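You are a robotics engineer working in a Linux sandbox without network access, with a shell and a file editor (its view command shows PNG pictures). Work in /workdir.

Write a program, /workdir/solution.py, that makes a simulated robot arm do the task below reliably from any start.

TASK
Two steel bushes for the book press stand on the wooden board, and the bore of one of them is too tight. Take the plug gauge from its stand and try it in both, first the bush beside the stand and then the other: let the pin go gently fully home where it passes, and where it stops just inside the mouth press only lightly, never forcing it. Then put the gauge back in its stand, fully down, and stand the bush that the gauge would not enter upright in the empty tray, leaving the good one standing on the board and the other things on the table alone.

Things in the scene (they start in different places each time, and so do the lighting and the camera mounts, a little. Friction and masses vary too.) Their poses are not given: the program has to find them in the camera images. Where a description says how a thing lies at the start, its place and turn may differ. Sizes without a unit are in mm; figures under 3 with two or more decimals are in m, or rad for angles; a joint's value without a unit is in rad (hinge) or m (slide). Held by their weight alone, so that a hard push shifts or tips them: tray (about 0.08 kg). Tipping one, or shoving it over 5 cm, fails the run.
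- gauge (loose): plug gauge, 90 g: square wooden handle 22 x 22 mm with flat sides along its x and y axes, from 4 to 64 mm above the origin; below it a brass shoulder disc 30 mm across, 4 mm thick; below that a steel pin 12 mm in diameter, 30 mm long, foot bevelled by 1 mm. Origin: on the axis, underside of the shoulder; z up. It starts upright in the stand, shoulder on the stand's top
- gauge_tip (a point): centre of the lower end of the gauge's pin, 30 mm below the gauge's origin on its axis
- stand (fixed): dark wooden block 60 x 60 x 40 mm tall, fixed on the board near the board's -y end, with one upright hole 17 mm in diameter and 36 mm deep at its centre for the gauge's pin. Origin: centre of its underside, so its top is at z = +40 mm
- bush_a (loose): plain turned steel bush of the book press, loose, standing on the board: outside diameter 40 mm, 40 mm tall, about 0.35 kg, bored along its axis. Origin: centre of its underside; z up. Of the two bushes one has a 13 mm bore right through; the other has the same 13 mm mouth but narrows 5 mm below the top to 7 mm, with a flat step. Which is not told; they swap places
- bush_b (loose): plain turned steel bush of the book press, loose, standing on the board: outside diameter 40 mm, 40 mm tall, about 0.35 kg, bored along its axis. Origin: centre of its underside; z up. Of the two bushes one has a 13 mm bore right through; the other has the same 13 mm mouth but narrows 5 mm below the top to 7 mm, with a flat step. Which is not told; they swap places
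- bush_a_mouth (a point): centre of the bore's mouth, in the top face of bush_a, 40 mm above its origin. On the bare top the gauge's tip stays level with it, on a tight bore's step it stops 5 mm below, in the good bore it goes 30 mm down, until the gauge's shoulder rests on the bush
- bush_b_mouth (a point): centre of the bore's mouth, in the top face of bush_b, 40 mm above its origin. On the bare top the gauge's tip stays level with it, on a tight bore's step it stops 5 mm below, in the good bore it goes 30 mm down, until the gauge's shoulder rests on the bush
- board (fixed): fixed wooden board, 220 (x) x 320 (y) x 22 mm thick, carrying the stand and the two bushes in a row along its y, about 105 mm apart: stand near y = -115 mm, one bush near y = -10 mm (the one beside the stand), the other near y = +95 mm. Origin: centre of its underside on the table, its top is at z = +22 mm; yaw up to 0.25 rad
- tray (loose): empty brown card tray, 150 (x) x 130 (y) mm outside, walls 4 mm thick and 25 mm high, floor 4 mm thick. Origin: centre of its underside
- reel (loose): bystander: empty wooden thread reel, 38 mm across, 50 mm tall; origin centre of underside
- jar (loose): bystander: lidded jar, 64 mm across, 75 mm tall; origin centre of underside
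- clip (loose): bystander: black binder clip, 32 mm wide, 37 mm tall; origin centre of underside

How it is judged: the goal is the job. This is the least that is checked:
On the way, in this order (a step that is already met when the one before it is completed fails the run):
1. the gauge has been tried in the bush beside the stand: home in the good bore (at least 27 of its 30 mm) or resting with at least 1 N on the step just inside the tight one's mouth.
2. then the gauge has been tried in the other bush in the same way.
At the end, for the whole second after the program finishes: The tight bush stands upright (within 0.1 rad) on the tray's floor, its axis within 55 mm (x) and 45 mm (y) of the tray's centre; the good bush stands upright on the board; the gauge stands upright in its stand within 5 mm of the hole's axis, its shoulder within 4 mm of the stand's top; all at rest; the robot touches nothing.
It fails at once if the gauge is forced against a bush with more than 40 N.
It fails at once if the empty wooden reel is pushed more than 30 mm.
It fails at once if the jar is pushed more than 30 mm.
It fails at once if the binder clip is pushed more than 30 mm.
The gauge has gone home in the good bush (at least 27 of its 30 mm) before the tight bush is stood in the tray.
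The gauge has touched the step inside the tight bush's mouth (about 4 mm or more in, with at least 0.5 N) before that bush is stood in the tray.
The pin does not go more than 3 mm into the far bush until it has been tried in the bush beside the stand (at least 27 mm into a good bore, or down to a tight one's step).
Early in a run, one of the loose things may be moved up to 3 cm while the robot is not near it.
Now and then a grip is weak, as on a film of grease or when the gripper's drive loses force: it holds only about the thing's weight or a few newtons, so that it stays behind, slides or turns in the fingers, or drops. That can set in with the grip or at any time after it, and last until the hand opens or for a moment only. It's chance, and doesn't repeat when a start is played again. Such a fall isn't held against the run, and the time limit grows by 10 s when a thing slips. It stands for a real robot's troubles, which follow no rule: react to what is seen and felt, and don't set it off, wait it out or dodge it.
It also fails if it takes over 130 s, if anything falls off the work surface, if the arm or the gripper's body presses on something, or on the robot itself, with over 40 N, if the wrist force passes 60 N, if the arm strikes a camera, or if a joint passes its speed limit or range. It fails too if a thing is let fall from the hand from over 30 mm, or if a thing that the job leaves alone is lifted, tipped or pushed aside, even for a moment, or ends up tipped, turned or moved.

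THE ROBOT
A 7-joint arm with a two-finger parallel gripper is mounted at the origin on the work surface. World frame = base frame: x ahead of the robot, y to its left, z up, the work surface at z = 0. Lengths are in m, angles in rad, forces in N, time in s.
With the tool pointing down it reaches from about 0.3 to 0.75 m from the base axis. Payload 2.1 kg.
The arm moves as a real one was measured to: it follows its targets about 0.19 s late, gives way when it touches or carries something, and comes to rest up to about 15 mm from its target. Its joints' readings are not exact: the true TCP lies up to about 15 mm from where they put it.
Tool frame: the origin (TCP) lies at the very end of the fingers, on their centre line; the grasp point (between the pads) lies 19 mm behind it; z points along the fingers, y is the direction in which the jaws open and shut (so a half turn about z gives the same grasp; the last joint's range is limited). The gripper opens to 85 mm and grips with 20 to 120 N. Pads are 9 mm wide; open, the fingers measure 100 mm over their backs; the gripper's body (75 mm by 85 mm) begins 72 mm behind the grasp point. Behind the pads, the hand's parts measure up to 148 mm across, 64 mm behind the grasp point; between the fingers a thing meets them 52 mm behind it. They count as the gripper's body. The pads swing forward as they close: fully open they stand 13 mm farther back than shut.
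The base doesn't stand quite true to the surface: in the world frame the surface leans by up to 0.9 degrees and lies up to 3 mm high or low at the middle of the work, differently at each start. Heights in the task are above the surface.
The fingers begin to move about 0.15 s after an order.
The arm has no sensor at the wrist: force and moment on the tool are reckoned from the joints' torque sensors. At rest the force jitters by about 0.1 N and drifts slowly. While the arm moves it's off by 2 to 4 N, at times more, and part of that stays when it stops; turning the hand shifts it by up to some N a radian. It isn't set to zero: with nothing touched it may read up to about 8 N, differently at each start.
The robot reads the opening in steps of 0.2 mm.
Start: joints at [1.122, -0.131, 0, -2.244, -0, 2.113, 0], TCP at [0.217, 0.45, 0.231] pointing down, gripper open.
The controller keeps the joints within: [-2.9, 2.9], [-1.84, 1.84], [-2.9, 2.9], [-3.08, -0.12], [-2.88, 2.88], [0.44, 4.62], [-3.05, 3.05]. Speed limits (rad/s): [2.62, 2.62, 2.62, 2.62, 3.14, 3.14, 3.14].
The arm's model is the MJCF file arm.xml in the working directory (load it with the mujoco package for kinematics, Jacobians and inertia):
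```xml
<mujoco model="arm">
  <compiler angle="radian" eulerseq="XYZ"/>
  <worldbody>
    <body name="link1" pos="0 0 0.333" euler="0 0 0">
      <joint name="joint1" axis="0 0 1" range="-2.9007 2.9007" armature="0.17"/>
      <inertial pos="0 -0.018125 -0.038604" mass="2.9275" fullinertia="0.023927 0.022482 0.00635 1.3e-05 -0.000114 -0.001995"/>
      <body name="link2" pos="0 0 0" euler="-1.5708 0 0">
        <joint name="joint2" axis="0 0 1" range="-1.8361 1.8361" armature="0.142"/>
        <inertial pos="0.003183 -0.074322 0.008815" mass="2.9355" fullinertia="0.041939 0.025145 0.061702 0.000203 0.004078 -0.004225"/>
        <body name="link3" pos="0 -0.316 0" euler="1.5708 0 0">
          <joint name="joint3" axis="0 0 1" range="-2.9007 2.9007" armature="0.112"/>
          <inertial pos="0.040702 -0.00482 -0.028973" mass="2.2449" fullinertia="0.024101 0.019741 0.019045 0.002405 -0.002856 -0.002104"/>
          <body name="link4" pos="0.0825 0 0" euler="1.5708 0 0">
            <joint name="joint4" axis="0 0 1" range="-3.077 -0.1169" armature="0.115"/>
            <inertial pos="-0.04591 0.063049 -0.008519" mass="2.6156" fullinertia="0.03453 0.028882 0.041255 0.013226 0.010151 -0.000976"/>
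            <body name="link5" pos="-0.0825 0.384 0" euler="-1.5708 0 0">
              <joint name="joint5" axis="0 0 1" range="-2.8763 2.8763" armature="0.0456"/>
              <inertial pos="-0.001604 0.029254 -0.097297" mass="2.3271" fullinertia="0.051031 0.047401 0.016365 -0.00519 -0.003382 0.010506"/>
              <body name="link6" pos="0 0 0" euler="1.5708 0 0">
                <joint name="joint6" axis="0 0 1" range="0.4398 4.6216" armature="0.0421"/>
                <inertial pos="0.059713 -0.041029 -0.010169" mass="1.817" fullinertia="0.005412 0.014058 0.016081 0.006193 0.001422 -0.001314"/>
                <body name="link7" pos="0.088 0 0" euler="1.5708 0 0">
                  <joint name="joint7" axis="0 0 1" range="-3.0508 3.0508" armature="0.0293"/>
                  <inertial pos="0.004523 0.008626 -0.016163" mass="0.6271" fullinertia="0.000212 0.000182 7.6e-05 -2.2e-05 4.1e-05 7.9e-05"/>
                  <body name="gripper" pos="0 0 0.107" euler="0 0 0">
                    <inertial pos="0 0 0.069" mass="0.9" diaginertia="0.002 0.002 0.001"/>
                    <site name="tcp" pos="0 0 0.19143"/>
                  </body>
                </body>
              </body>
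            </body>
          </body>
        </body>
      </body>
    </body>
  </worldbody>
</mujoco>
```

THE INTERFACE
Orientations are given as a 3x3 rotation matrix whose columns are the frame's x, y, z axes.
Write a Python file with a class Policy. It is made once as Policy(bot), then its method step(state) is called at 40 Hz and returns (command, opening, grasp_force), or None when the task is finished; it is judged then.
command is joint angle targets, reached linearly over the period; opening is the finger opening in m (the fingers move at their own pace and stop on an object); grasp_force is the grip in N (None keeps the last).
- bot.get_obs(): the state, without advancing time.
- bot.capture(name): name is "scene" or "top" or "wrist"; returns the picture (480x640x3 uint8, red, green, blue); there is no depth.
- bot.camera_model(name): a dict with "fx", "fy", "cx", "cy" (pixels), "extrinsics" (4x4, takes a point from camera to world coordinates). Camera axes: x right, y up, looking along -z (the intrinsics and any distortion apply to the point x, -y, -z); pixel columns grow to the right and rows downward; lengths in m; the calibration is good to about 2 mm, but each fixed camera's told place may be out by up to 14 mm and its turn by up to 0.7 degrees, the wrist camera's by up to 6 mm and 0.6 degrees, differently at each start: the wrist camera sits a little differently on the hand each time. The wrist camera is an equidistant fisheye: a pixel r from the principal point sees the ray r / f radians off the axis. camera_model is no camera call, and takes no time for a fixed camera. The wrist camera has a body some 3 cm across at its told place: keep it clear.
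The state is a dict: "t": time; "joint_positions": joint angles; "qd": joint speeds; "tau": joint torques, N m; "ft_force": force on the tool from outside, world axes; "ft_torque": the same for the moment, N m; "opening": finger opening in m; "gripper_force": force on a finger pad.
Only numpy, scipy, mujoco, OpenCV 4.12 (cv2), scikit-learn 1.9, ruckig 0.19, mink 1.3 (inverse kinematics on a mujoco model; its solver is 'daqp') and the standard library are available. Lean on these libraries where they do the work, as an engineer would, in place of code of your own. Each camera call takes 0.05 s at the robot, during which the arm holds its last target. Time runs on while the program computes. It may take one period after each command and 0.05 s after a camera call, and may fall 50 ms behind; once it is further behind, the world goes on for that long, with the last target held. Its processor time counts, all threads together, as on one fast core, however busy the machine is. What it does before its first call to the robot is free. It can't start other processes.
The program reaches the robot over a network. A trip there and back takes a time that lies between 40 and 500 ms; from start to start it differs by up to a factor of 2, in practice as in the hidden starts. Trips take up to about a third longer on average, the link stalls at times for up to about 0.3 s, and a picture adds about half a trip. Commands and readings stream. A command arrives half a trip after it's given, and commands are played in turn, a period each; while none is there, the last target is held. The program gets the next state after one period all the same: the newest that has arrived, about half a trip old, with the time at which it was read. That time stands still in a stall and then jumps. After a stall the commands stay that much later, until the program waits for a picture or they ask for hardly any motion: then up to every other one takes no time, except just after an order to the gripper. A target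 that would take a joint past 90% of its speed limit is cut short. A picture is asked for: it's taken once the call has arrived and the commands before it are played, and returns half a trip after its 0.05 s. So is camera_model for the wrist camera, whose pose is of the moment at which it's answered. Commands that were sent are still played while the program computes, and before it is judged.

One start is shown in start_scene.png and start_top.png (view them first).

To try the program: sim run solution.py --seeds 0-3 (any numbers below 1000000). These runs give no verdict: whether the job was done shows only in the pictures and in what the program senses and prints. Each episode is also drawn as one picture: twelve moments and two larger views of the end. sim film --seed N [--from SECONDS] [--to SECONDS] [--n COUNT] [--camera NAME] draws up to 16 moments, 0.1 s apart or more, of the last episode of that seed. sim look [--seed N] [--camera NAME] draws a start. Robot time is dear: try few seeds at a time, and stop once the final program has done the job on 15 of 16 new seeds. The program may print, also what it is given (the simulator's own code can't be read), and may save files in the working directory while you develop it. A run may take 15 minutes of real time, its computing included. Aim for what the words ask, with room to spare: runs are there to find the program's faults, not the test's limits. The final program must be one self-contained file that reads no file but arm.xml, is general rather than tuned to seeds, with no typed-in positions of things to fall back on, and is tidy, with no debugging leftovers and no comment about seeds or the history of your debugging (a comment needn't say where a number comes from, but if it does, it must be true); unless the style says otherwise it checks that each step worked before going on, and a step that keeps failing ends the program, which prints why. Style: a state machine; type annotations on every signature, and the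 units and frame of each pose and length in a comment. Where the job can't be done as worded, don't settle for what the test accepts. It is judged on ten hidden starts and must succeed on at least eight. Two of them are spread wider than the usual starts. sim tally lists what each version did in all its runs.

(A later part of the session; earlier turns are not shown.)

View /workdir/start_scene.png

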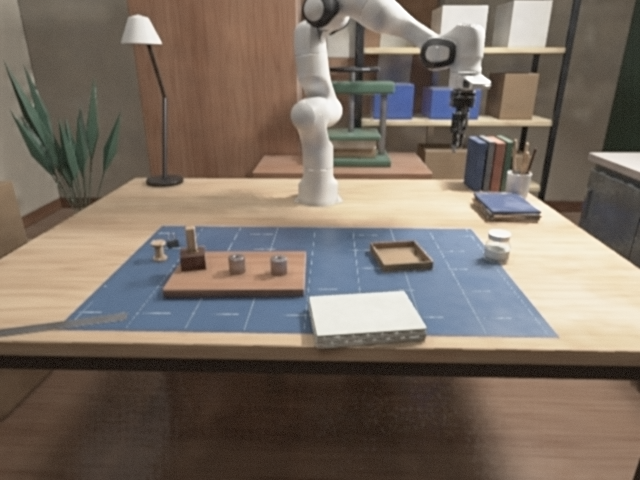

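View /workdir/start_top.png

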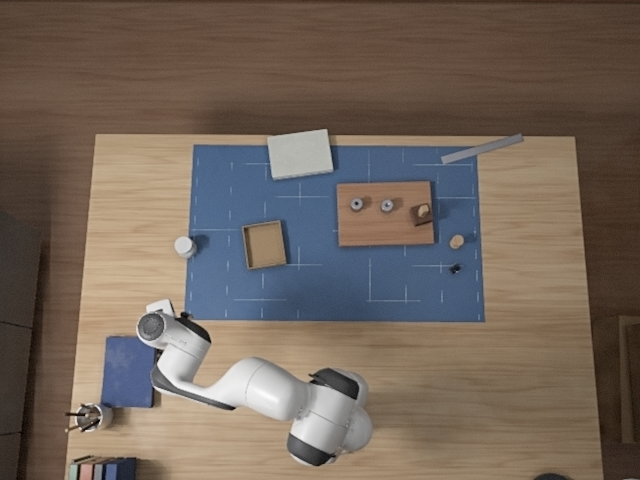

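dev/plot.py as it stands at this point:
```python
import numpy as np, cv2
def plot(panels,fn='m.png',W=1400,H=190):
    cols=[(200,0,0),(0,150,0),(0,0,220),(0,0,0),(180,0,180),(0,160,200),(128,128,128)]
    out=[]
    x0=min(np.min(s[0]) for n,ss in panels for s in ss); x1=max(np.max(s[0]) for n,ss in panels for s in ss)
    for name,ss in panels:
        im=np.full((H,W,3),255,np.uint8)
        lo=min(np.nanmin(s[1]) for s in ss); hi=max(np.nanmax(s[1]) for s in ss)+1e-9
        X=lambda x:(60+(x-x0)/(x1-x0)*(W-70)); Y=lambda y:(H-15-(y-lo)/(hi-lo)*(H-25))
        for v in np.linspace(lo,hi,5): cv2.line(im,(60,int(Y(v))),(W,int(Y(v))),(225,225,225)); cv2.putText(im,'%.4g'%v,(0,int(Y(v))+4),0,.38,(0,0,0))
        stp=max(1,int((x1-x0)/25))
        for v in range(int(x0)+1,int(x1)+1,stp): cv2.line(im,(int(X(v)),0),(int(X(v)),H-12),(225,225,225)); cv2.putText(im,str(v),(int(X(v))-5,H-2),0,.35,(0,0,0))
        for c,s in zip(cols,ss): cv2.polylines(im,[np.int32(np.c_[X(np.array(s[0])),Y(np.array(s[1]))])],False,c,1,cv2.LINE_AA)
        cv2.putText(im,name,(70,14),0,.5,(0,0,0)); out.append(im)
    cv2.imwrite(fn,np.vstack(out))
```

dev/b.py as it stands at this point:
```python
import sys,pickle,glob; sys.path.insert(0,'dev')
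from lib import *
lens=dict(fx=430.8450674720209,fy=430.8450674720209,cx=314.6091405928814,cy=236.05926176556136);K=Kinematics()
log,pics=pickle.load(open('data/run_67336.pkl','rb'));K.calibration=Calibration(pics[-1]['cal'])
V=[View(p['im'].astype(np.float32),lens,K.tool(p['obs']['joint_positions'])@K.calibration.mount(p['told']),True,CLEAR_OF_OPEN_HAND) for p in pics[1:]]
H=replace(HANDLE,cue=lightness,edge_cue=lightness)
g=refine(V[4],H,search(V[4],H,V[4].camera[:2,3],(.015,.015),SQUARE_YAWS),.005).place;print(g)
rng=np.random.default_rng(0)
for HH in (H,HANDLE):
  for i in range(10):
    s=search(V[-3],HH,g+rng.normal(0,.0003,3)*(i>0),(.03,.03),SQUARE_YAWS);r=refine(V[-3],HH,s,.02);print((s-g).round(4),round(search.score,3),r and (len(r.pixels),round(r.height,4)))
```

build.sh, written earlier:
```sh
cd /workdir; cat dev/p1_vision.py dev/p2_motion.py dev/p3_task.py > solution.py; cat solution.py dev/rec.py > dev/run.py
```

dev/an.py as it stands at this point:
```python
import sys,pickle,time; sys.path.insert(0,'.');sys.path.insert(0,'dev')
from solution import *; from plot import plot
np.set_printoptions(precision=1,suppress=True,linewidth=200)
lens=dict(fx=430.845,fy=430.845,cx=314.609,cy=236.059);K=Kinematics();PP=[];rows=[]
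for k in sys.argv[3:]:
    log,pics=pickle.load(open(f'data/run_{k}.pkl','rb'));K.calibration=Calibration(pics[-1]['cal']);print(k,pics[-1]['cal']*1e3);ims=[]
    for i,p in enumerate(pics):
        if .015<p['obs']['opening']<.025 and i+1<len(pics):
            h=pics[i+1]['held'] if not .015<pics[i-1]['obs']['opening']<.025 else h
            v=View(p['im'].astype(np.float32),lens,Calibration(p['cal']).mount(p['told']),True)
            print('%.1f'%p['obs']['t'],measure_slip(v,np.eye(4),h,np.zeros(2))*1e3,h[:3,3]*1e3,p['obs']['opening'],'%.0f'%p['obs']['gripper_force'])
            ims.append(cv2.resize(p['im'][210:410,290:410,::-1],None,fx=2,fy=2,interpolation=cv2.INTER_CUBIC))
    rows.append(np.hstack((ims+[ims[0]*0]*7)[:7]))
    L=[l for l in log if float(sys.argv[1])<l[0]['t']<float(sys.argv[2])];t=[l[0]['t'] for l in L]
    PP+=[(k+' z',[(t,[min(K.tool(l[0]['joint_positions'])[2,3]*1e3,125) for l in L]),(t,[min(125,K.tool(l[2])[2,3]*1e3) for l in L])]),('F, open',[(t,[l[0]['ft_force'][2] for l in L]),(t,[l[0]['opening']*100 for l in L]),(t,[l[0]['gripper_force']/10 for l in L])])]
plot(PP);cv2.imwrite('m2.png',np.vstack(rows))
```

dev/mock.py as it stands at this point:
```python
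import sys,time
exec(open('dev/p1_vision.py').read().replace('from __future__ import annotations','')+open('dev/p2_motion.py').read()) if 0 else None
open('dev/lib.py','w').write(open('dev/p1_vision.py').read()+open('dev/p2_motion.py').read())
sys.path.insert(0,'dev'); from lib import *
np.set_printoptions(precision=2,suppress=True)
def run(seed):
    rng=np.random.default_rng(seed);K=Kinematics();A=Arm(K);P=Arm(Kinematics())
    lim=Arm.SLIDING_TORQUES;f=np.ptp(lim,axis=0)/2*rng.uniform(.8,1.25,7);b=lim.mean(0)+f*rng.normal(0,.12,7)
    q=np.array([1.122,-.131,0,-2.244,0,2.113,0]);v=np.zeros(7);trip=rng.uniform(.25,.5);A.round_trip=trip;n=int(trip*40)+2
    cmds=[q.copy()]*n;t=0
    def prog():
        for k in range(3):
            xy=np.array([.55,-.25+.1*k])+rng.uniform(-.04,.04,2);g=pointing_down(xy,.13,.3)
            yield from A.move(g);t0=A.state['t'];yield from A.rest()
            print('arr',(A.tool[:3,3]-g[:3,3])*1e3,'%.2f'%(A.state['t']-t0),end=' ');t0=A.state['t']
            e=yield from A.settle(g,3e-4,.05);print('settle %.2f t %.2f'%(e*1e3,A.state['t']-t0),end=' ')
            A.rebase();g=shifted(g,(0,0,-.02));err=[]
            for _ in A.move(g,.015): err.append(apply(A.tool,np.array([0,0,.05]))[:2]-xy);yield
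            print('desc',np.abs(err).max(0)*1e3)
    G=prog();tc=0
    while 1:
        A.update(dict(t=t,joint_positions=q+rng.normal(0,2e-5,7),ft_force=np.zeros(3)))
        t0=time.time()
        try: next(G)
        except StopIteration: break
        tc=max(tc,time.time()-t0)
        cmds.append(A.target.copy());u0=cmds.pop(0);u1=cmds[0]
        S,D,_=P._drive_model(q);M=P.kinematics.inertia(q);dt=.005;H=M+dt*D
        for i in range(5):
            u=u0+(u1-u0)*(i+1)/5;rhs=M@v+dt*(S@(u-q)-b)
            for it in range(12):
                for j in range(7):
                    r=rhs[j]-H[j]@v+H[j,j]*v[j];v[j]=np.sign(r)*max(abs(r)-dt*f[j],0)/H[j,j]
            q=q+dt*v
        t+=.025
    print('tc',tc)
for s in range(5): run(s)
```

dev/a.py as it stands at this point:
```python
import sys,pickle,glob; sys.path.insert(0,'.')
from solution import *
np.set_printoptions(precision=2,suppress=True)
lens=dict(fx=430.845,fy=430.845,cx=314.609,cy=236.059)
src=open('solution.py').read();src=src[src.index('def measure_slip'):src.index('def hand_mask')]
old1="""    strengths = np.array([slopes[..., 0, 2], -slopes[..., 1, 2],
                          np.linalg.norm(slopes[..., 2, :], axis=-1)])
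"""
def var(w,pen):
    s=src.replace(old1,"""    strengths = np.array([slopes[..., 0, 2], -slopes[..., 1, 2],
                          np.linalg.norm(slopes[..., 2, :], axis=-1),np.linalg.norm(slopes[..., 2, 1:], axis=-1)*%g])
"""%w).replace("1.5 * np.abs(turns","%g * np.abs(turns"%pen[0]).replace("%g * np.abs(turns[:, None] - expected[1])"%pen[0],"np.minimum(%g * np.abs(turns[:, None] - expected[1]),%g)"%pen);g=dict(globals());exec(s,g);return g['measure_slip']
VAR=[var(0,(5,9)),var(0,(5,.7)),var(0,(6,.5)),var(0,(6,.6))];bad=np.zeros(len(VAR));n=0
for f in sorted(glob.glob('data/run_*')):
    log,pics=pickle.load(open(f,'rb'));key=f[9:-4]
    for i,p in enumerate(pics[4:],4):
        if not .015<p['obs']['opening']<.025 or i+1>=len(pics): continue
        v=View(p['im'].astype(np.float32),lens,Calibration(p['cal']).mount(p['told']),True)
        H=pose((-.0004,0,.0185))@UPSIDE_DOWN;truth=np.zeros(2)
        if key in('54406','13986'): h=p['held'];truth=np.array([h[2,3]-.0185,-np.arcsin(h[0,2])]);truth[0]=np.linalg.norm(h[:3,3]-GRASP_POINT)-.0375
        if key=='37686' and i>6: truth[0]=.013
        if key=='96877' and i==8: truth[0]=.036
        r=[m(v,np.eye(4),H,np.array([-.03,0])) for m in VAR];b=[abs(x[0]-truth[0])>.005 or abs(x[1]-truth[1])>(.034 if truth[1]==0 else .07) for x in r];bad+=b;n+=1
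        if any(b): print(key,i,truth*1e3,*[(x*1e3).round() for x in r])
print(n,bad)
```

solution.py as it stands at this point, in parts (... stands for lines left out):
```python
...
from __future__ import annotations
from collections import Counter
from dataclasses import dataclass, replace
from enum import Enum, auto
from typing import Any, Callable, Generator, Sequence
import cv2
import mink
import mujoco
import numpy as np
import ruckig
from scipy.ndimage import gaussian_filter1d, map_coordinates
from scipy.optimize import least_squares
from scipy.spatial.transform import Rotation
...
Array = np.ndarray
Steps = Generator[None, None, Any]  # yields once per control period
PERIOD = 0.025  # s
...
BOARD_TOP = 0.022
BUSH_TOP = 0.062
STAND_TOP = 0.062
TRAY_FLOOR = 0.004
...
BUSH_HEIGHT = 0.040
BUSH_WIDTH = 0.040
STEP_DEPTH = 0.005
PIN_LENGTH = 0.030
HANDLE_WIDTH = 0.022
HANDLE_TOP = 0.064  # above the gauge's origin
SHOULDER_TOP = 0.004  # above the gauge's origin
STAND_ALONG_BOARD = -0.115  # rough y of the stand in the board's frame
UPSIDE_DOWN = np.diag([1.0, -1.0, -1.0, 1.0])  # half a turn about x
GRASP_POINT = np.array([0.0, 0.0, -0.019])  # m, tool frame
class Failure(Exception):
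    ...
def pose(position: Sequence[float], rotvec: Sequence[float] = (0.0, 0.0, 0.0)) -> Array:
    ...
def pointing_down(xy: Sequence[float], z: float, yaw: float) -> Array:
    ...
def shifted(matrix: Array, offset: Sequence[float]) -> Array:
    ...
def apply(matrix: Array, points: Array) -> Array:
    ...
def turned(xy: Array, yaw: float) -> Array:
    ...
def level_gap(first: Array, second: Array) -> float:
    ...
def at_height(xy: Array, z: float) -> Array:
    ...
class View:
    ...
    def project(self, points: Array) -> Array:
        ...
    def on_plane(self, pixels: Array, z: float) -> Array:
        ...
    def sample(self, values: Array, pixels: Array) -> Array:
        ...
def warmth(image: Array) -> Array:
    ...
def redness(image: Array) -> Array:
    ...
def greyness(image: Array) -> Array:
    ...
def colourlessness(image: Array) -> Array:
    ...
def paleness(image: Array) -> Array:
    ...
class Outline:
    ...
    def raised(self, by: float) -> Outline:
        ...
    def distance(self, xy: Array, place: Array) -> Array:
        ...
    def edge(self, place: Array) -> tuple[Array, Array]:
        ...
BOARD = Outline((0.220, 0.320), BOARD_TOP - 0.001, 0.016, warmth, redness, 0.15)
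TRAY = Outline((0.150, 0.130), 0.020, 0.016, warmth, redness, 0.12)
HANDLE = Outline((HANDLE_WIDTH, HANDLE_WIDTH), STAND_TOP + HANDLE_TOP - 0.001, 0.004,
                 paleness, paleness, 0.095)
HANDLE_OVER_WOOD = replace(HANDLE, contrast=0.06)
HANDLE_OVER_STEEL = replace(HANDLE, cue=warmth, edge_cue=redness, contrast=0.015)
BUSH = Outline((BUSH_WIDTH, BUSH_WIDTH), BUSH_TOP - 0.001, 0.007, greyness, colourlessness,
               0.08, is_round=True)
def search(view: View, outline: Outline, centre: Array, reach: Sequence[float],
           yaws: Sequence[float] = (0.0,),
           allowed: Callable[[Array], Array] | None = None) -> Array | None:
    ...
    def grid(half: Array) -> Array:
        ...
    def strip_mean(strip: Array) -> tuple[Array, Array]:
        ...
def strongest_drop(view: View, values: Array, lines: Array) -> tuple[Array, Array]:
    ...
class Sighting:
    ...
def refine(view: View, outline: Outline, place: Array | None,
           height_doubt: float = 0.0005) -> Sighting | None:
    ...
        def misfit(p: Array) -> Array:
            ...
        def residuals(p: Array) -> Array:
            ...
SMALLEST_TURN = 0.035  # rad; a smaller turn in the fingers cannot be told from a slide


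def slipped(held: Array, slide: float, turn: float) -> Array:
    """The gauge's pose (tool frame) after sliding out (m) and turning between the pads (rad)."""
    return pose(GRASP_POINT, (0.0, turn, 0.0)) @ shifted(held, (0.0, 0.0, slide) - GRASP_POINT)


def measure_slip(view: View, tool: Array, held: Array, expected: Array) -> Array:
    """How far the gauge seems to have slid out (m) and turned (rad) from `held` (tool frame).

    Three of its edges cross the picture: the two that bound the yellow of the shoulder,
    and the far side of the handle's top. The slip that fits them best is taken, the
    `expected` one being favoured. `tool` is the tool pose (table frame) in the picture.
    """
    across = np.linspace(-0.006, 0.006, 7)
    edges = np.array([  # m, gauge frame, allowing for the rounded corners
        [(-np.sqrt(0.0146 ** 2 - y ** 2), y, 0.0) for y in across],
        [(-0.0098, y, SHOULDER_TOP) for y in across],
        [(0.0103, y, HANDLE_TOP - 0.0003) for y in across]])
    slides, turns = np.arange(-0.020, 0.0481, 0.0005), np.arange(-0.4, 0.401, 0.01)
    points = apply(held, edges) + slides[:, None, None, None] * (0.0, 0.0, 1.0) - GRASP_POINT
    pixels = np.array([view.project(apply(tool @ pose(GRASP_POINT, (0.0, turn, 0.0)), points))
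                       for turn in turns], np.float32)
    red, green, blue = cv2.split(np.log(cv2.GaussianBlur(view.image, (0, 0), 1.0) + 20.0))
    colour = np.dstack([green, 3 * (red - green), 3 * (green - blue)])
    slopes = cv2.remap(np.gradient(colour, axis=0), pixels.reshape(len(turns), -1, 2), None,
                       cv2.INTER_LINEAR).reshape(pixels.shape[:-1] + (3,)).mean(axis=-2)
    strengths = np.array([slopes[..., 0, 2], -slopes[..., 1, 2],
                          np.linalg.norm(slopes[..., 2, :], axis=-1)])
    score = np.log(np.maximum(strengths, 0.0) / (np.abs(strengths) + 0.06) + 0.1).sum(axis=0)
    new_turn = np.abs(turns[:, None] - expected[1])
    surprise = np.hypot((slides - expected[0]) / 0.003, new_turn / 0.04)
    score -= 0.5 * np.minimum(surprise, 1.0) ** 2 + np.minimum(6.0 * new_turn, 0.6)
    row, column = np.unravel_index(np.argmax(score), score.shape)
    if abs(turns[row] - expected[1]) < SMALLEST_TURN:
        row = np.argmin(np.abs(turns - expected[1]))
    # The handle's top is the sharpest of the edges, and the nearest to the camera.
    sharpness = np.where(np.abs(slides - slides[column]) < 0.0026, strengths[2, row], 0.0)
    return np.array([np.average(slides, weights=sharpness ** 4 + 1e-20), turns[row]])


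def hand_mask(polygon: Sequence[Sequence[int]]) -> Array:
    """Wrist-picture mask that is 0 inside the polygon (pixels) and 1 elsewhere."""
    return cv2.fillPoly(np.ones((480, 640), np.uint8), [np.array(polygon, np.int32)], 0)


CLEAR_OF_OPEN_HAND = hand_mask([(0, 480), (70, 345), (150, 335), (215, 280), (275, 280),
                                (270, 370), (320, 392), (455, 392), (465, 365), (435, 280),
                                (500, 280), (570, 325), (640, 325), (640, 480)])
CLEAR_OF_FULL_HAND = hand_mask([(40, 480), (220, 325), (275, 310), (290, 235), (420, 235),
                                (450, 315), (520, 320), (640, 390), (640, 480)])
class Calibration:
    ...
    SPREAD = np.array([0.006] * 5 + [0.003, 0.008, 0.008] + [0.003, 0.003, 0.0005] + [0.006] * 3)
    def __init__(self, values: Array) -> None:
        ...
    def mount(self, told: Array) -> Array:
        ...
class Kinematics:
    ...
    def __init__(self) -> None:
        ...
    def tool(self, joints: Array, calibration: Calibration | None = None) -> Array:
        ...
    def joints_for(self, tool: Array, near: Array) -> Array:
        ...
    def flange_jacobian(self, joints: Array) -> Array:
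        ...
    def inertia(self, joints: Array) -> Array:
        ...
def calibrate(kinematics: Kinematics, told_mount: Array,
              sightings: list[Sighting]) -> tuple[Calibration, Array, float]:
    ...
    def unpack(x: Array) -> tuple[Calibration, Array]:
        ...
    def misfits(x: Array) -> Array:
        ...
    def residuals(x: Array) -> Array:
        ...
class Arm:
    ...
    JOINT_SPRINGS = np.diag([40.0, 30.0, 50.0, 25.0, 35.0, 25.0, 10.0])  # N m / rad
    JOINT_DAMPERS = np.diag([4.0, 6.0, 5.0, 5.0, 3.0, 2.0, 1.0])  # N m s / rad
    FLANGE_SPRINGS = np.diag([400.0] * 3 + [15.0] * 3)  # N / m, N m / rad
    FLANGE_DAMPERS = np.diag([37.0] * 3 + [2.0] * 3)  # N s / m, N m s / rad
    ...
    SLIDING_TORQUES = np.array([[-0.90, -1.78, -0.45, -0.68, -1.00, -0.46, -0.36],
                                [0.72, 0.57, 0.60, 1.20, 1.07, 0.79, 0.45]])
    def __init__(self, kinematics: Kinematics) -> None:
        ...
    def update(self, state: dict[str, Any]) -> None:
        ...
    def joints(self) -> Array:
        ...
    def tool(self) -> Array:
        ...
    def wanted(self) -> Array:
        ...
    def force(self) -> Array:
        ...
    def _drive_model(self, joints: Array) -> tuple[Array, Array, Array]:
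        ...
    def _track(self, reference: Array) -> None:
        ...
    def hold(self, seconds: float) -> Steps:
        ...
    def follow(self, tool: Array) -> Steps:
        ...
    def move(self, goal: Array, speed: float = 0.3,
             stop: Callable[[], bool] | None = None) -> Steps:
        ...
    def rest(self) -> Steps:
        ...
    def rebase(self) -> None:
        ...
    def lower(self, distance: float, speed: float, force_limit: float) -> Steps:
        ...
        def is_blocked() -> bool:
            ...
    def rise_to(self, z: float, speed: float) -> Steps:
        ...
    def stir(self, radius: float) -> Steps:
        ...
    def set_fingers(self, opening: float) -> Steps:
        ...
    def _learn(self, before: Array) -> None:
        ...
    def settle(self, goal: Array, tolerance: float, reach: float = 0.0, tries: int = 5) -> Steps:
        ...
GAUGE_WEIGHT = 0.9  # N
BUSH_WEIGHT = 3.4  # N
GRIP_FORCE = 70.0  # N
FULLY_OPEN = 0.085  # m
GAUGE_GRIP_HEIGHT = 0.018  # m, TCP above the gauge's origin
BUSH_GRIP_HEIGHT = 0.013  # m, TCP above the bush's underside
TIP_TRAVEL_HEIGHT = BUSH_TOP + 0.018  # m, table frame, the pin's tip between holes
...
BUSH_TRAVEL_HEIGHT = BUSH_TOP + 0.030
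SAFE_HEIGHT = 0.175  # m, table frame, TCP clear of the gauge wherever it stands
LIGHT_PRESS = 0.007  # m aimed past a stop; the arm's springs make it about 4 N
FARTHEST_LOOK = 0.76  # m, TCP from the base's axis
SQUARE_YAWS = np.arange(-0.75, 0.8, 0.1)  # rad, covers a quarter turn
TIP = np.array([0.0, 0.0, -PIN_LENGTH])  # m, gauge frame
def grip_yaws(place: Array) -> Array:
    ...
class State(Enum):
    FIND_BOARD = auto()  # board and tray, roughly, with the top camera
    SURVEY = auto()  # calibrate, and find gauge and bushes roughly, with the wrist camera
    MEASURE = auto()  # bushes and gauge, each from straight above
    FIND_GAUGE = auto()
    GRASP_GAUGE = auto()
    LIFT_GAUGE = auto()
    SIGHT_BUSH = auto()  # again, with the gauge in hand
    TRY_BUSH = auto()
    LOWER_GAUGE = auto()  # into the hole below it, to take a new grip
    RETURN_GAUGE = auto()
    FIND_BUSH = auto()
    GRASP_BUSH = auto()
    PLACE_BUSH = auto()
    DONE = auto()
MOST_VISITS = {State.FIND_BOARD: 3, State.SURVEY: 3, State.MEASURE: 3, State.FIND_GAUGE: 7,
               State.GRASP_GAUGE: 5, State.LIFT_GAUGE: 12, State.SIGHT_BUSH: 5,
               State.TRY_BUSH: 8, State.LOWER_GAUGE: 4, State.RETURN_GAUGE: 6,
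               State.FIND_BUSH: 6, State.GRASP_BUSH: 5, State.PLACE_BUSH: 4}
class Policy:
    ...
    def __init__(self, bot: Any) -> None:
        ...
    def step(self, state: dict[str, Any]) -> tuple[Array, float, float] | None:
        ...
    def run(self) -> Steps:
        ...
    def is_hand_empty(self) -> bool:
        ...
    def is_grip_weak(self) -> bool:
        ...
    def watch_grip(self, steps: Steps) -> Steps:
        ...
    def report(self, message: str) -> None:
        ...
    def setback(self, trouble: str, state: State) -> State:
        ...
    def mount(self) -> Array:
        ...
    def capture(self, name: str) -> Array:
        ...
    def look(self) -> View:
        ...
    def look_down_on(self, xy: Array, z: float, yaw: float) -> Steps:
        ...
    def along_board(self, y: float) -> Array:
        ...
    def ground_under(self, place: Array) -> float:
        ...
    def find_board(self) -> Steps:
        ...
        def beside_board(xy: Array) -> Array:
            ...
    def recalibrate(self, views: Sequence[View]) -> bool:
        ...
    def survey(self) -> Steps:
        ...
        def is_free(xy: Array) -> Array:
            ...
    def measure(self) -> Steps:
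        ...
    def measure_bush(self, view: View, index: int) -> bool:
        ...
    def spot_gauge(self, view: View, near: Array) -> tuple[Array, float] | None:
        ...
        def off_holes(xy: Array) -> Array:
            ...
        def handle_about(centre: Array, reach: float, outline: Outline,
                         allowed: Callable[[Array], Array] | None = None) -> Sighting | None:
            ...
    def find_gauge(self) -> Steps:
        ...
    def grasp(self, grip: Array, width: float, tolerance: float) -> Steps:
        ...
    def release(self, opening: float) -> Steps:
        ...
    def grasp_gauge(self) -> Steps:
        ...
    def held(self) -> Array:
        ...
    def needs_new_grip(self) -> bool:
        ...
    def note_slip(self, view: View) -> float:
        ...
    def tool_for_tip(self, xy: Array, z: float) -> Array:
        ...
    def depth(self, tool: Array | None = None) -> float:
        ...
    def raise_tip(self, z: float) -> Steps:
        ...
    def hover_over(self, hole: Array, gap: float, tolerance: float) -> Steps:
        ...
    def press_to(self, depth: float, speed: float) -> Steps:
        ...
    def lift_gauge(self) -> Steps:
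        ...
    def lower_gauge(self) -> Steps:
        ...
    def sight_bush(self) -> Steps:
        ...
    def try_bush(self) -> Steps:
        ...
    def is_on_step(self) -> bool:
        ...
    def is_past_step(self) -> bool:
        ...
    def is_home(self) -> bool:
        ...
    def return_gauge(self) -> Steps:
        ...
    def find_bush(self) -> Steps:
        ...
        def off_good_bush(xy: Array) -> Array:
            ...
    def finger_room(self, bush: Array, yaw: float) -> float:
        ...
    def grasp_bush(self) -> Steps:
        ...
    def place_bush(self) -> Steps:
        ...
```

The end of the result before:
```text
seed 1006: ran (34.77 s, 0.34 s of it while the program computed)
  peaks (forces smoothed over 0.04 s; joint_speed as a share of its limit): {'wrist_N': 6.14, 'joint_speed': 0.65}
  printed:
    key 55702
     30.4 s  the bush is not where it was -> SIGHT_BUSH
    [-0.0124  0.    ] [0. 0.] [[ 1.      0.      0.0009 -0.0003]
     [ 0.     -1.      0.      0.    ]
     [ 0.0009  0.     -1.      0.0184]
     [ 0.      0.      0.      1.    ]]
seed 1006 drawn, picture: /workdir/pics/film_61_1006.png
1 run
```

```bash
cd /workdir; cat > dev/b.py <<'E'
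import sys,pickle,time; sys.path.insert(0,'.');sys.path.insert(0,'dev')
from solution import *; from plot import plot
lens=dict(fx=430.845,fy=430.845,cx=314.609,cy=236.059);PP=[];ims=[]
log,pics=pickle.load(open(f'data/run_55702.pkl','rb'))
for p in pics[6:9]:
    h=pics[7]['held'];v=View(p['im'].astype(np.float32),lens,Calibration(p['cal']).mount(p['told']),True)
    print(measure_slip(v,np.eye(4),h,np.zeros(2)),p['cal']*1e3)
    e=v.project(apply(h,np.array([(-.0146,0,0),(-.0098,0,.004),(.0103,0,.0637)])))
    vs=np.arange(235,415);us=np.interp(vs,e[:,1],e[:,0]);c=np.log(np.array([v.image[a,int(u)-6:int(u)+7].mean(0) for a,u in zip(vs,us)])+20)
    PP.append(('',[(vs,(c[:,1]-5)/2),(vs,c[:,0]-c[:,1]),(vs,c[:,1]-c[:,2])]+[([x,x],[-.2,.4]) for x in e[:,1]]))
    ims.append(cv2.resize(p['im'][220:420,270:430,::-1],None,fx=2.9,fy=2.9,interpolation=cv2.INTER_CUBIC))
plot(PP,W=1392,H=170);cv2.imwrite('m.png',np.vstack([np.hstack(ims),cv2.imread('m.png')]))
E
python dev/b.py
```

View /workdir/m.png

```text
[-1.23909072e-02  3.33066907e-16] [13.23581375  9.51590919 -7.91568223  7.90763123  2.07161581 -6.78851623
 10.49485207 -0.98264457  1.92715916 -1.07196624 -0.20010646  0.87831654
  5.07437217  1.64833285]
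[-3.94432225e-03  3.33066907e-16] [13.23581375  9.51590919 -7.91568223  7.90763123  2.07161581 -6.78851623
 10.49485207 -0.98264457  1.92715916 -1.07196624 -0.20010646  0.87831654
  5.07437217  1.64833285]
[-1.26514613e-02  3.33066907e-16] [13.23581375  9.51590919 -7.91568223  7.90763123  2.07161581 -6.78851623
 10.49485207 -0.98264457  1.92715916 -1.07196624 -0.20010646  0.87831654
  5.07437217  1.64833285]
```

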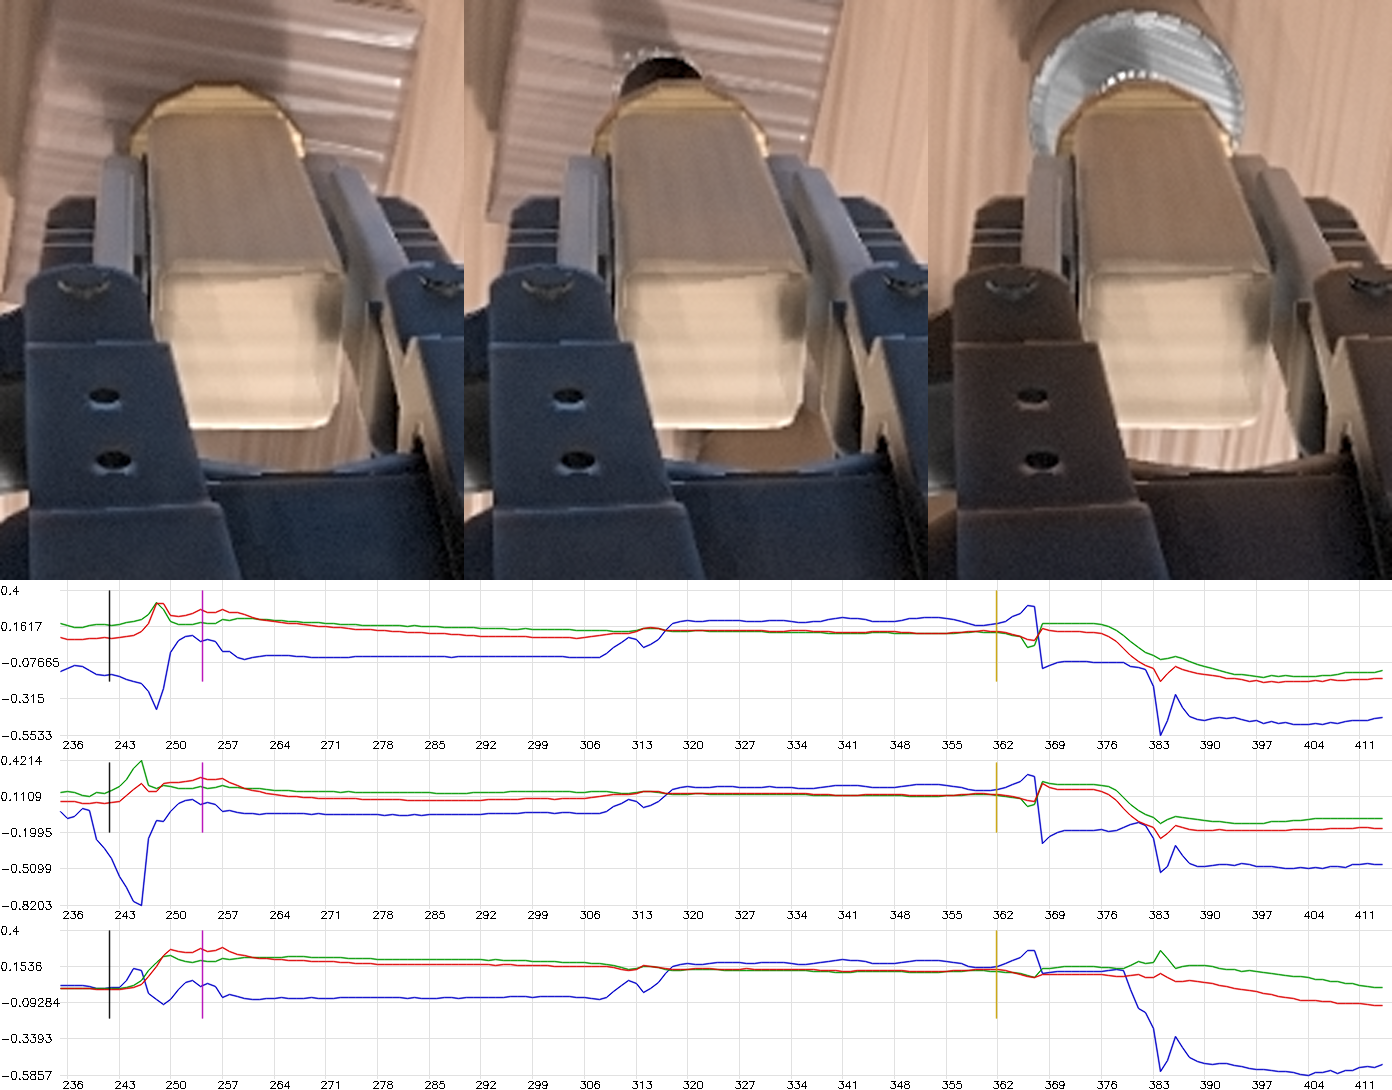

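```bash
cd /workdir; cat > dev/b.py <<'E'
import sys,pickle,time,glob; sys.path.insert(0,'.');sys.path.insert(0,'dev')
from solution import *
np.set_printoptions(precision=2,suppress=True,linewidth=200)
lens=dict(fx=430.845,fy=430.845,cx=314.609,cy=236.059);K=Kinematics()
def dark(im): return -np.sqrt(im[...,1]/255)
HOLE=Outline((.017,.017),.062,.005,dark,dark,.03,True)
for k in (55702,3198,68164,87706,71211,52061,64288):
  log,pics=pickle.load(open(f'data/run_{k}.pkl','rb'));K.calibration=Calibration(pics[-1]['cal']);print(k,pics[-1]['cal']*1e3)
  V=[View(p['im'].astype(np.float32),lens,K.tool(p['obs']['joint_positions'])@K.calibration.mount(p['told']),True,CLEAR_OF_OPEN_HAND if i<5 else CLEAR_OF_FULL_HAND,p['obs']['joint_positions']) for i,p in enumerate(pics[1:])]
  g=V[4].camera[:2,3];b=search(V[0],BOARD,np.r_[g+[0,.115],0],(.08,.05),np.arange(-.4,.4,.03));b=refine(V[0],BOARD,b).place
  for i,v in enumerate(V[:9]):
    r=refine(v,BOARD,b,.02);o=[r and ((r.place-b)*1e3,'%.1f'%(r.height*1e3),len(r.pixels))]
    if i in(1,4): r=refine(v,HANDLE,search(v,HANDLE,g,(.01,.01),SQUARE_YAWS),.005);o+=['handle',(r.place[:2]-g)*1e3,'%.1f'%(r.height*1e3),len(r.pixels)]
    if i>6: r=refine(v,HOLE,search(v,HOLE,g,(.01,.01)));o+=['hole',r and (r.place[:2]-g)*1e3]
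    if i==5: o+=['tool',(K.tool(v.joints)[:2,3]-g)*1e3,measure_slip(v,K.tool(v.joints),pics[7]['held'],np.zeros(2))*1e3]
    r=refine(replace(v,clear=None),BUSH,search(replace(v,clear=None),BUSH,V[3].camera[:2,3],(.01,.01)));o+=['bush',r and (r.place[:2]-V[3].camera[:2,3])*1e3]
    if k==55702 or i in (4,5,7): print('  ',i,*o)
E
python dev/b.py | sed 's/array//g'
```

```text
55702 [13.24  9.52 -7.92  7.91  2.07 -6.79 10.49 -0.98  1.93 -1.07 -0.2   0.88  5.07  1.65]
   0 (([ 0.  , -0.02, -0.13]), '21.2', 73) bush [0.   1.91]
   1 (([-0.04,  0.1 ,  1.07]), '20.6', 53) handle [-0.13  0.51] 127.9 57 bush [0.02 1.72]
   2 (([0.19, 0.01, 3.05]), '21.2', 40) bush None
   3 (([0.04, 0.21, 2.69]), '20.8', 46) bush [0.23 2.13]
   4 (([ 0.09, -0.23,  1.42]), '20.5', 42) handle [0.48 0.04] 125.2 80 bush [0.13 1.78]
   5 None tool [0.54 0.35] [-12.39   0.  ] bush None
   6 None bush None
   7 (([ 0.3 , -0.04,  2.97]), '20.6', 30) hole [1.23 1.28] bush None
   8 (([0.12, 0.5 , 3.32]), '20.9', 31) hole None bush [1.22 3.31]
3198 [11.71  0.69 -4.27 15.28  1.67 -0.86 -9.55 -6.15  0.37  0.41 -0.03 -0.58 -6.66 -0.01]
   4 (([0.05, 0.05, 0.15]), '21.0', 49) handle [3.23 0.07] 127.1 73 bush [4.66 2.28]
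   5 None tool [3.29 0.21] [-0.41  0.  ] bush None
   7 (([-0.04,  0.04, -0.34]), '20.9', 38) hole [ 3.37 -0.3 ] bush [4.17 2.19]
68164 [ 7.89 -4.02 -5.75 12.63  2.69  5.93 -7.86  4.23 -0.64  0.46  0.18 -5.7   5.02  4.65]
   4 (([-0.13,  0.03,  0.53]), '21.1', 40) handle [1.01 1.18] 127.0 76 bush [2.94 2.1 ]
   5 None tool [1.7 1.4] [-0.36  0.  ] bush None
   7 (([0.04, 0.11, 1.41]), '21.4', 33) hole [0.51 1.28] bush [3.15 2.56]
87706 [ 8.82  0.46 -7.08 15.83  4.31 -1.01 -3.73  4.36 -3.19  1.38 -0.02 -2.34  3.96  3.39]
   4 (([0.01, 0.02, 0.09]), '20.9', 42) handle [1.   1.79] 127.2 77 bush [1.45 3.27]
   5 None tool [1.06 1.97] [-0.66  0.  ] bush None
   7 (([ 0.02, -0.01,  0.25]), '20.9', 37) hole [0.59 1.73] bush [1.34 3.46]
71211 [10.09 -0.19 -4.18 13.48  1.19  3.64 -7.46 -7.18 -2.37  1.58  0.15 -3.41 -3.13 -2.3 ]
   4 (([0.01, 0.09, 1.19]), '21.0', 40) handle [1.74 1.26] 125.6 65 bush [2.87 2.05]
   5 None tool [2.21 0.98] [-0.05  0.  ] bush None
   7 (([-0.03,  0.15,  1.33]), '20.8', 43) hole [1.63 0.83] bush None
52061 [10.82 -0.57 -6.18 16.22  3.47 -5.14 11.69 -6.48  3.98 -3.01 -0.18  3.44  2.04  0.79]
   4 (([ 0.02, -0.01, -0.68]), '20.8', 40) handle [1.65 0.39] 127.4 80 bush [ 3.2  -0.14]
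   5 None tool [1.82 0.9 ] [-0.63  0.  ] bush None
   7 (([ 0.  , -0.12,  0.85]), '20.9', 37) hole [1.81 0.13] bush [3.28 0.21]
64288 [ 9.88  2.09 -5.56 15.22  2.79  5.18 -5.07  8.99 -3.46 -2.98  0.15  3.24  3.26  1.41]
   4 (([-0.02, -0.05,  0.74]), '20.8', 55) handle [0.35 1.22] 127.2 78 bush [1.35 2.35]
   5 (([-0.09,  0.01, -0.25]), '21.1', 21) tool [0.5  1.14] [-0.63  0.  ] bush None
   7 (([-0.03,  0.1 ,  1.05]), '21.2', 38) hole [0.22 1.21] bush [0.99 2.31]
```

```bash
cd /workdir; cat > dev/c.py <<'E'
import sys,pickle,time,glob; sys.path.insert(0,'.');sys.path.insert(0,'dev')
from solution import *
np.set_printoptions(precision=2,suppress=True,linewidth=200)
lens=dict(fx=430.845,fy=430.845,cx=314.609,cy=236.059);K=Kinematics()
log,pics=pickle.load(open(f'data/run_55702.pkl','rb'));K.calibration=Calibration(pics[-1]['cal'])
V=[View(p['im'].astype(np.float32),lens,K.tool(p['obs']['joint_positions'])@K.calibration.mount(p['told']),True) for p in pics[1:]]
for p in pics[1:]: print(p['obs']['t'],p['obs']['qd']*1e3,p['obs']['joint_positions'])
g=V[4].camera[:2,3]+[.00048,.00004];out=[]
G=np.moveaxis(np.mgrid[-200:201,-200:201],0,-1)*.0002
for z in (.062,.125):
  row=[]
  for i in (1,4,5,7):
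    im=cv2.remap(pics[i+1]['im'][...,::-1].copy(),V[i].project(at_height(g+G,z)).astype(np.float32),None,cv2.INTER_CUBIC)
    cv2.circle(im,(200,200),42 if z<.1 else 55,(0,255,0));cv2.drawMarker(im,(200,200),(0,0,255));row.append(im)
  out.append(np.hstack(row))
cv2.imwrite('m.png',np.vstack(out))
E
python dev/c.py
```

View /workdir/m.png

```text
4.725 [-0.29  0.78  0.38  1.14 -0.29 -1.54  0.27] [-0.11  0.44 -0.   -1.48  0.    1.93  0.01]
7.4667 [ 1.65  0.76  0.69  2.32 -0.46 -1.22 -0.78] [-0.22  0.2  -0.   -1.84  0.    2.04 -1.66]
10.0917 [ 1.14 -0.85 -1.71  1.69 -0.37  0.12 -1.13] [ 0.13  0.29 -0.   -1.91  0.    2.22 -1.37]
12.2333 [ 0.57 -0.43  0.43  1.28 -0.71 -0.36 -0.14] [-0.05  0.19 -0.   -2.06  0.    2.27 -1.54]
14.425 [ 1.19 -1.17  0.65 -0.41 -0.61  1.02  0.43] [-0.23  0.3  -0.   -1.9   0.    2.21 -1.72]
19.875 [ 1.16 -0.62 -0.3  -0.19  0.55  0.92 -0.75] [-0.32  0.47 -0.   -1.83  0.    2.32 -1.85]
21.775 [-1.64  0.92  1.72  0.27  0.48 -0.72  0.94] [-0.32  0.42 -0.   -1.81  0.    2.25 -1.85]
30.375 [ 0.09 -0.4  -0.35  0.65 -0.57  0.16 -1.01] [-0.16  0.3  -0.   -2.02  0.01  2.35 -1.68]
32.975 [-1.43 -1.33 -0.4  -1.97  0.11  0.82  1.25] [-0.05  0.23 -0.   -2.1   0.01  2.35 -1.57]
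```

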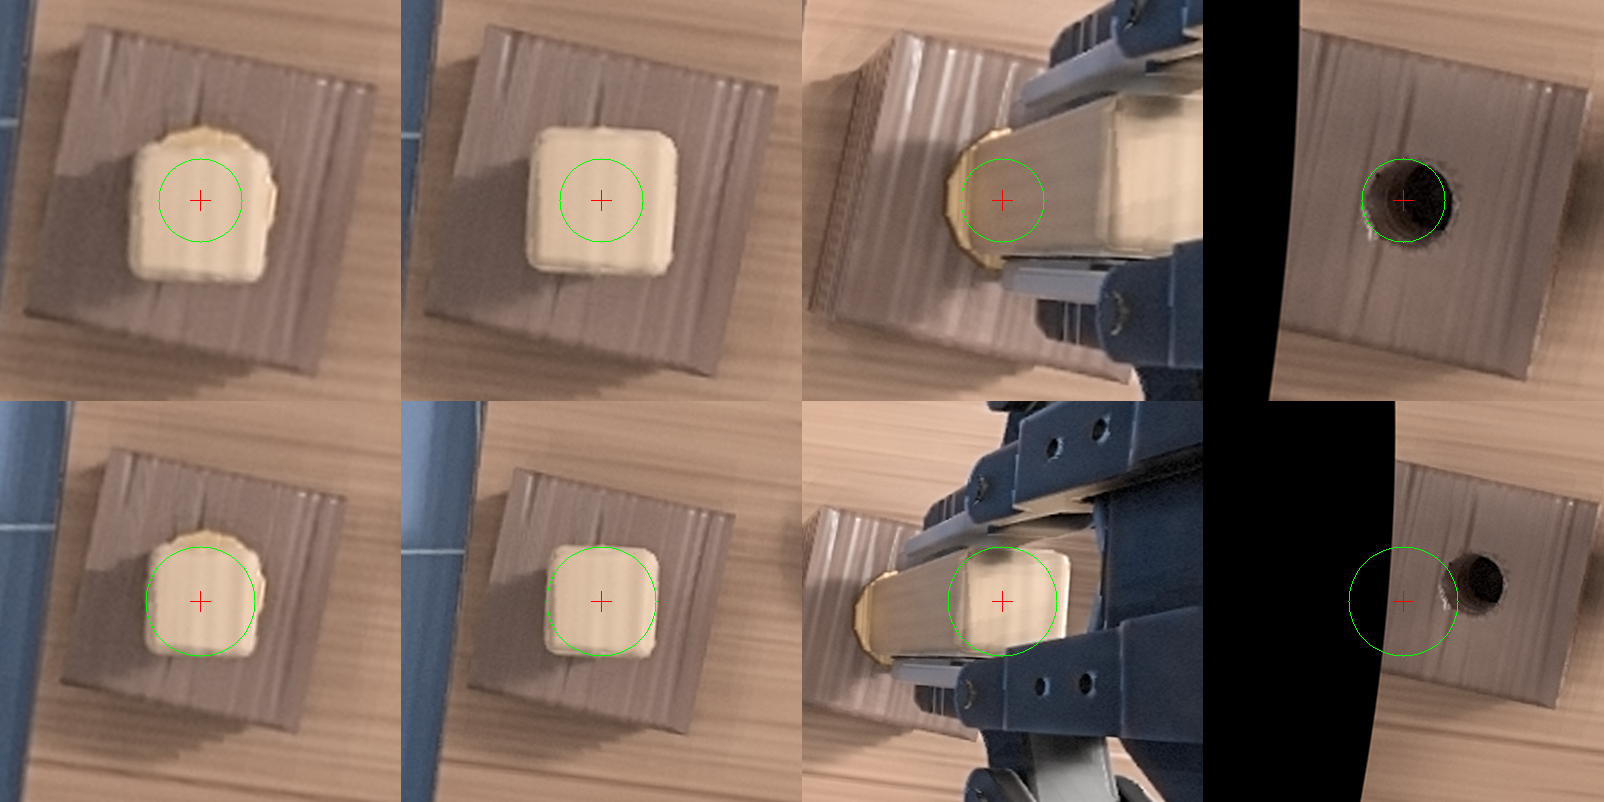

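```bash
cd /workdir; cp solution.py dev/v1.py; python - <<'E'
s=open('dev/p1_vision.py').read()
a=s.index("def measure_slip");b=s.index("def hand_mask")
s=s[:a]+'''# Lines on the held gauge that cross the wrist picture (m, gauge frame, allowing for rounded
# corners): the two that bound the yellow of the shoulder, and the far side of the handle's top.
GAUGE_EDGES = np.array([[(-np.sqrt(0.0146 ** 2 - y ** 2), y, 0.0),
                         (-0.0098, y, SHOULDER_TOP),
                         (0.0103, y, HANDLE_TOP - 0.0003)]
                        for y in np.linspace(-0.006, 0.006, 7)]).swapaxes(0, 1)


def gauge_fit(view: View, edges: Array) -> tuple[Array, Array]:
    """How well each of some guesses at GAUGE_EDGES (m, table frame) fits the picture.

    Returns a score for each guess, and the sharpness of the handle's top alone.
    """
    red, green, blue = cv2.split(np.log(cv2.GaussianBlur(view.image, (0, 0), 1.0) + 20.0))
    colour = np.dstack([green, 3 * (red - green), 3 * (green - blue)])
    pixels = view.project(edges).astype(np.float32)
    slopes = cv2.remap(np.gradient(colour, axis=0), pixels.reshape(len(pixels), -1, 2), None,
                       cv2.INTER_LINEAR).reshape(pixels.shape[:-1] + (3,)).mean(axis=-2)
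    strengths = np.array([slopes[..., 0, 2], -slopes[..., 1, 2],
                          np.linalg.norm(slopes[..., 2, :], axis=-1)])
    score = np.log(np.maximum(strengths, 0.0) / (np.abs(strengths) + 0.06) + 0.1).sum(axis=0)
    return score, strengths[2]


def sharpest_near(values: Array, sharpness: Array, index: int, window: float) -> float:
    """The value, within `window` of values[index], at which the sharpness peaks."""
    weights = np.where(np.abs(values - values[index]) < window, sharpness, 0.0) ** 4
    return float(np.average(values, weights=weights + 1e-20))


def measure_offset(view: View, tool: Array, held: Array) -> float:
    """How far (m) along tool x a gauge that has not slipped lies from `held` (tool frame).

    `tool` is the tool pose (table frame) in the picture.
    """
    offsets = np.arange(-0.004, 0.0041, 0.0002)
    edges = apply(held, GAUGE_EDGES) + offsets[:, None, None, None] * (1.0, 0.0, 0.0)
    score, sharpness = gauge_fit(view, apply(tool, edges))
    return sharpest_near(offsets, sharpness, np.argmax(score), 0.0013)


def measure_slip(view: View, tool: Array, held: Array, expected: Array) -> Array:
    """How far the gauge has slid out (m) and turned (rad) from `held` (tool frame).

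    The `expected` slip is favoured. `tool` is the tool pose (table frame) in the picture.
    """
    slides, turns = np.arange(-0.020, 0.0481, 0.0005), np.arange(-0.4, 0.401, 0.01)
    edges = apply(held, GAUGE_EDGES) + slides[:, None, None, None] * (0.0, 0.0, 1.0) - GRASP_POINT
    score, sharpness = gauge_fit(view, np.array(
        [apply(tool @ pose(GRASP_POINT, (0.0, turn, 0.0)), edges) for turn in turns]))
    new_turn = np.abs(turns[:, None] - expected[1])
    surprise = np.hypot((slides - expected[0]) / 0.003, new_turn / 0.04)
    score -= 0.5 * np.minimum(surprise, 1.0) ** 2 + np.minimum(6.0 * new_turn, 0.6)
    row, column = np.unravel_index(np.argmax(score), score.shape)
    if new_turn[row, 0] < SMALLEST_TURN:
        row = np.argmin(new_turn)
    return np.array([sharpest_near(slides, sharpness[row], column, 0.0026), turns[row]])


'''+s[b:]
open('dev/p1_vision.py','w').write(s)
E
sh dev/build.sh; cat > dev/b.py <<'E'
import sys,pickle,time,glob; sys.path.insert(0,'.')
from solution import *
np.set_printoptions(precision=1,suppress=True,linewidth=220)
lens=dict(fx=430.845,fy=430.845,cx=314.609,cy=236.059);K=Kinematics();R=[]
for f in sorted(glob.glob('data/run_*')):
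  if '54406' in f or '13986' in f: continue
  log,pics=pickle.load(open(f,'rb'));K.calibration=Calibration(pics[-1]['cal']);h=None;o=[];sl=[]
  for i,p in enumerate(pics[:-1]):
    if not .015<p['obs']['opening']<.025: h=None;continue
    T=K.tool(p['obs']['joint_positions']);v=View(p['im'].astype(np.float32),lens,T@K.calibration.mount(p['told']),True)
    if h is None:
        h=pics[i+1]['held']
        if h[2,2]>0: h=None;continue
        dx=measure_offset(v,T,h);h=shifted(h,(dx,0,0));o.append('dx %.1f'%(dx*1e3))
    s=measure_slip(v,T,h,np.zeros(2));sl.append('%.1f'%(s[0]*1e3)+('/%.2f'%s[1] if abs(s[1])>.001 else ''))
    tip=apply(T@h,TIP)
    if abs(tip[2]-.067)<.002 and abs(s[0])<.004:
        r=refine(v,BUSH,np.r_[tip[:2],0])
        if r and len(r.pixels)>=35: e=(T[:2,:2].T@(r.place[:2]-tip[:2]))*1e3;o.append(e);R.append(e)
  print(f[9:-4],*o,'|',*sl)
print(np.mean(R,0),np.std(R,0))
E
python dev/b.py
```

```text
13016 dx 0.7 | 0.0 -0.1 0.2 -0.2 -0.0 0.1 -0.0 -0.0 -1.9 -0.0
20645 dx 0.7 | -0.0 0.1 0.1 -0.3 -1.2 -0.7 -0.7 -0.8/-0.05 -1.1/-0.04 -0.9
26032 dx 0.3 | 0.0 -0.0 0.3 -0.2 -0.1 -0.1 0.2 0.2 0.4 -0.1
28742 dx 0.7 [0.1 0. ] [ 0.2 -0.1] | -0.0 -0.1 0.1 0.0 -0.1 1.4 0.3 0.2 0.3 -0.0
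31095 dx 0.3 | -0.2 -0.1 0.0 -1.1 -1.0 -0.7 -0.8 -0.9 -1.0 -0.6
31776 dx 0.3 [ 0.3 -0. ] [ 0.6 -0.1] | 0.0 -0.1 0.1 0.1 0.1 0.2 0.4 0.4 0.5 -0.0
31847 dx 0.5 [0.8 0.1] [0.2 0.1] | 0.0 1.0 0.2 0.1 0.0 0.2 0.4 0.3 0.4 0.0
3198 dx 0.3 | 0.0 3.5 3.5 3.5 3.5 3.8 3.7 3.2 3.7 3.4
37686 dx 0.6 dx 0.4 [ 0.3 -0.2] [ 0.2 -0.5] | 0.1 13.2 13.2 0.1 -0.1 -0.0 0.0 0.0 0.1 0.2 0.1 0.1 0.1
40946 dx 0.4 dx 0.3 | 0.0 2.1 2.6 2.4 2.3 0.9 0.0 0.3 0.2 -0.0 -0.1 -0.2 0.2 0.3 0.3 -0.0
52061 dx 0.4 [ 0.6 -0.4] [ 0.3 -0.1] | -0.0 0.0 0.1 0.1 0.2 0.3 0.3 0.2 0.3 -0.1
55702 dx 2.4 | 0.0 -0.0 0.3
5941 dx 0.2 [-0.  -0.7] [ 0.1 -0.7] | 0.0 0.3 0.2 0.3 0.2 0.3 0.3 -0.1
60288 dx 0.3 | 0.0 -0.0 0.3 0.0 -0.0 0.2 0.3 -0.0 0.0 -0.1
64288 dx 0.4 [ 0.1 -0.1] [ 0.4 -0.4] | 0.0 -0.0 0.0 0.0 0.0 0.0 -0.0 -0.1 -0.0 0.0
67336 dx 0.7 dx 0.6 [ 0.5 -0.1] [-0.1 -0.3] | 0.0 0.0 0.0 0.0 0.2 0.2 0.3 0.4 0.5 0.1 0.4 0.0
68164 dx 0.4 [ 0.3 -0.2] [ 0.  -0.2] | 0.5 0.4 1.9 1.9 1.4 0.6 0.7 0.7 0.6 0.4
69380 dx 0.1 | 0.0 -0.0 0.3 -0.0 -0.1 0.3 0.3 -1.0 0.3 -0.0
71211 dx 0.2 [ 0.7 -0.4] [ 0.4 -0.4] | 0.3 0.7 0.0 -0.0 0.0 0.4 0.4 0.4 0.5 0.6
73360 dx -0.2 | -0.0 -0.2 -0.3 -1.6 -1.5 -1.6 -1.5 -1.3 -1.3 -1.3
87706 dx 0.4 [ 0.1 -0.2] [ 0.3 -0.2] | 0.0 0.6 -0.0 -0.1 -0.1 0.0 -0.0 -0.1 -0.0 0.0
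90840 dx 0.6 [-0. -0.] [ 0.3 -0.1] | 0.0 -0.1 0.5 -0.0 -0.1 0.5 -0.1 -0.3
96287 dx 0.7 | 0.0 0.1 0.4 0.1 0.2 0.4 0.2 0.2 -0.0 0.0
96877 dx 0.8 [-3.5 -2.9] [-0.3 -0.2] [-0.  -0.2] | 0.0 0.1 -0.0 0.1 -0.0 -0.0 -0.1 -0.0 0.1 0.1 -0.1 -0.1 -0.1 0.0
[ 0.1 -0.3] [0.7 0.5]
```

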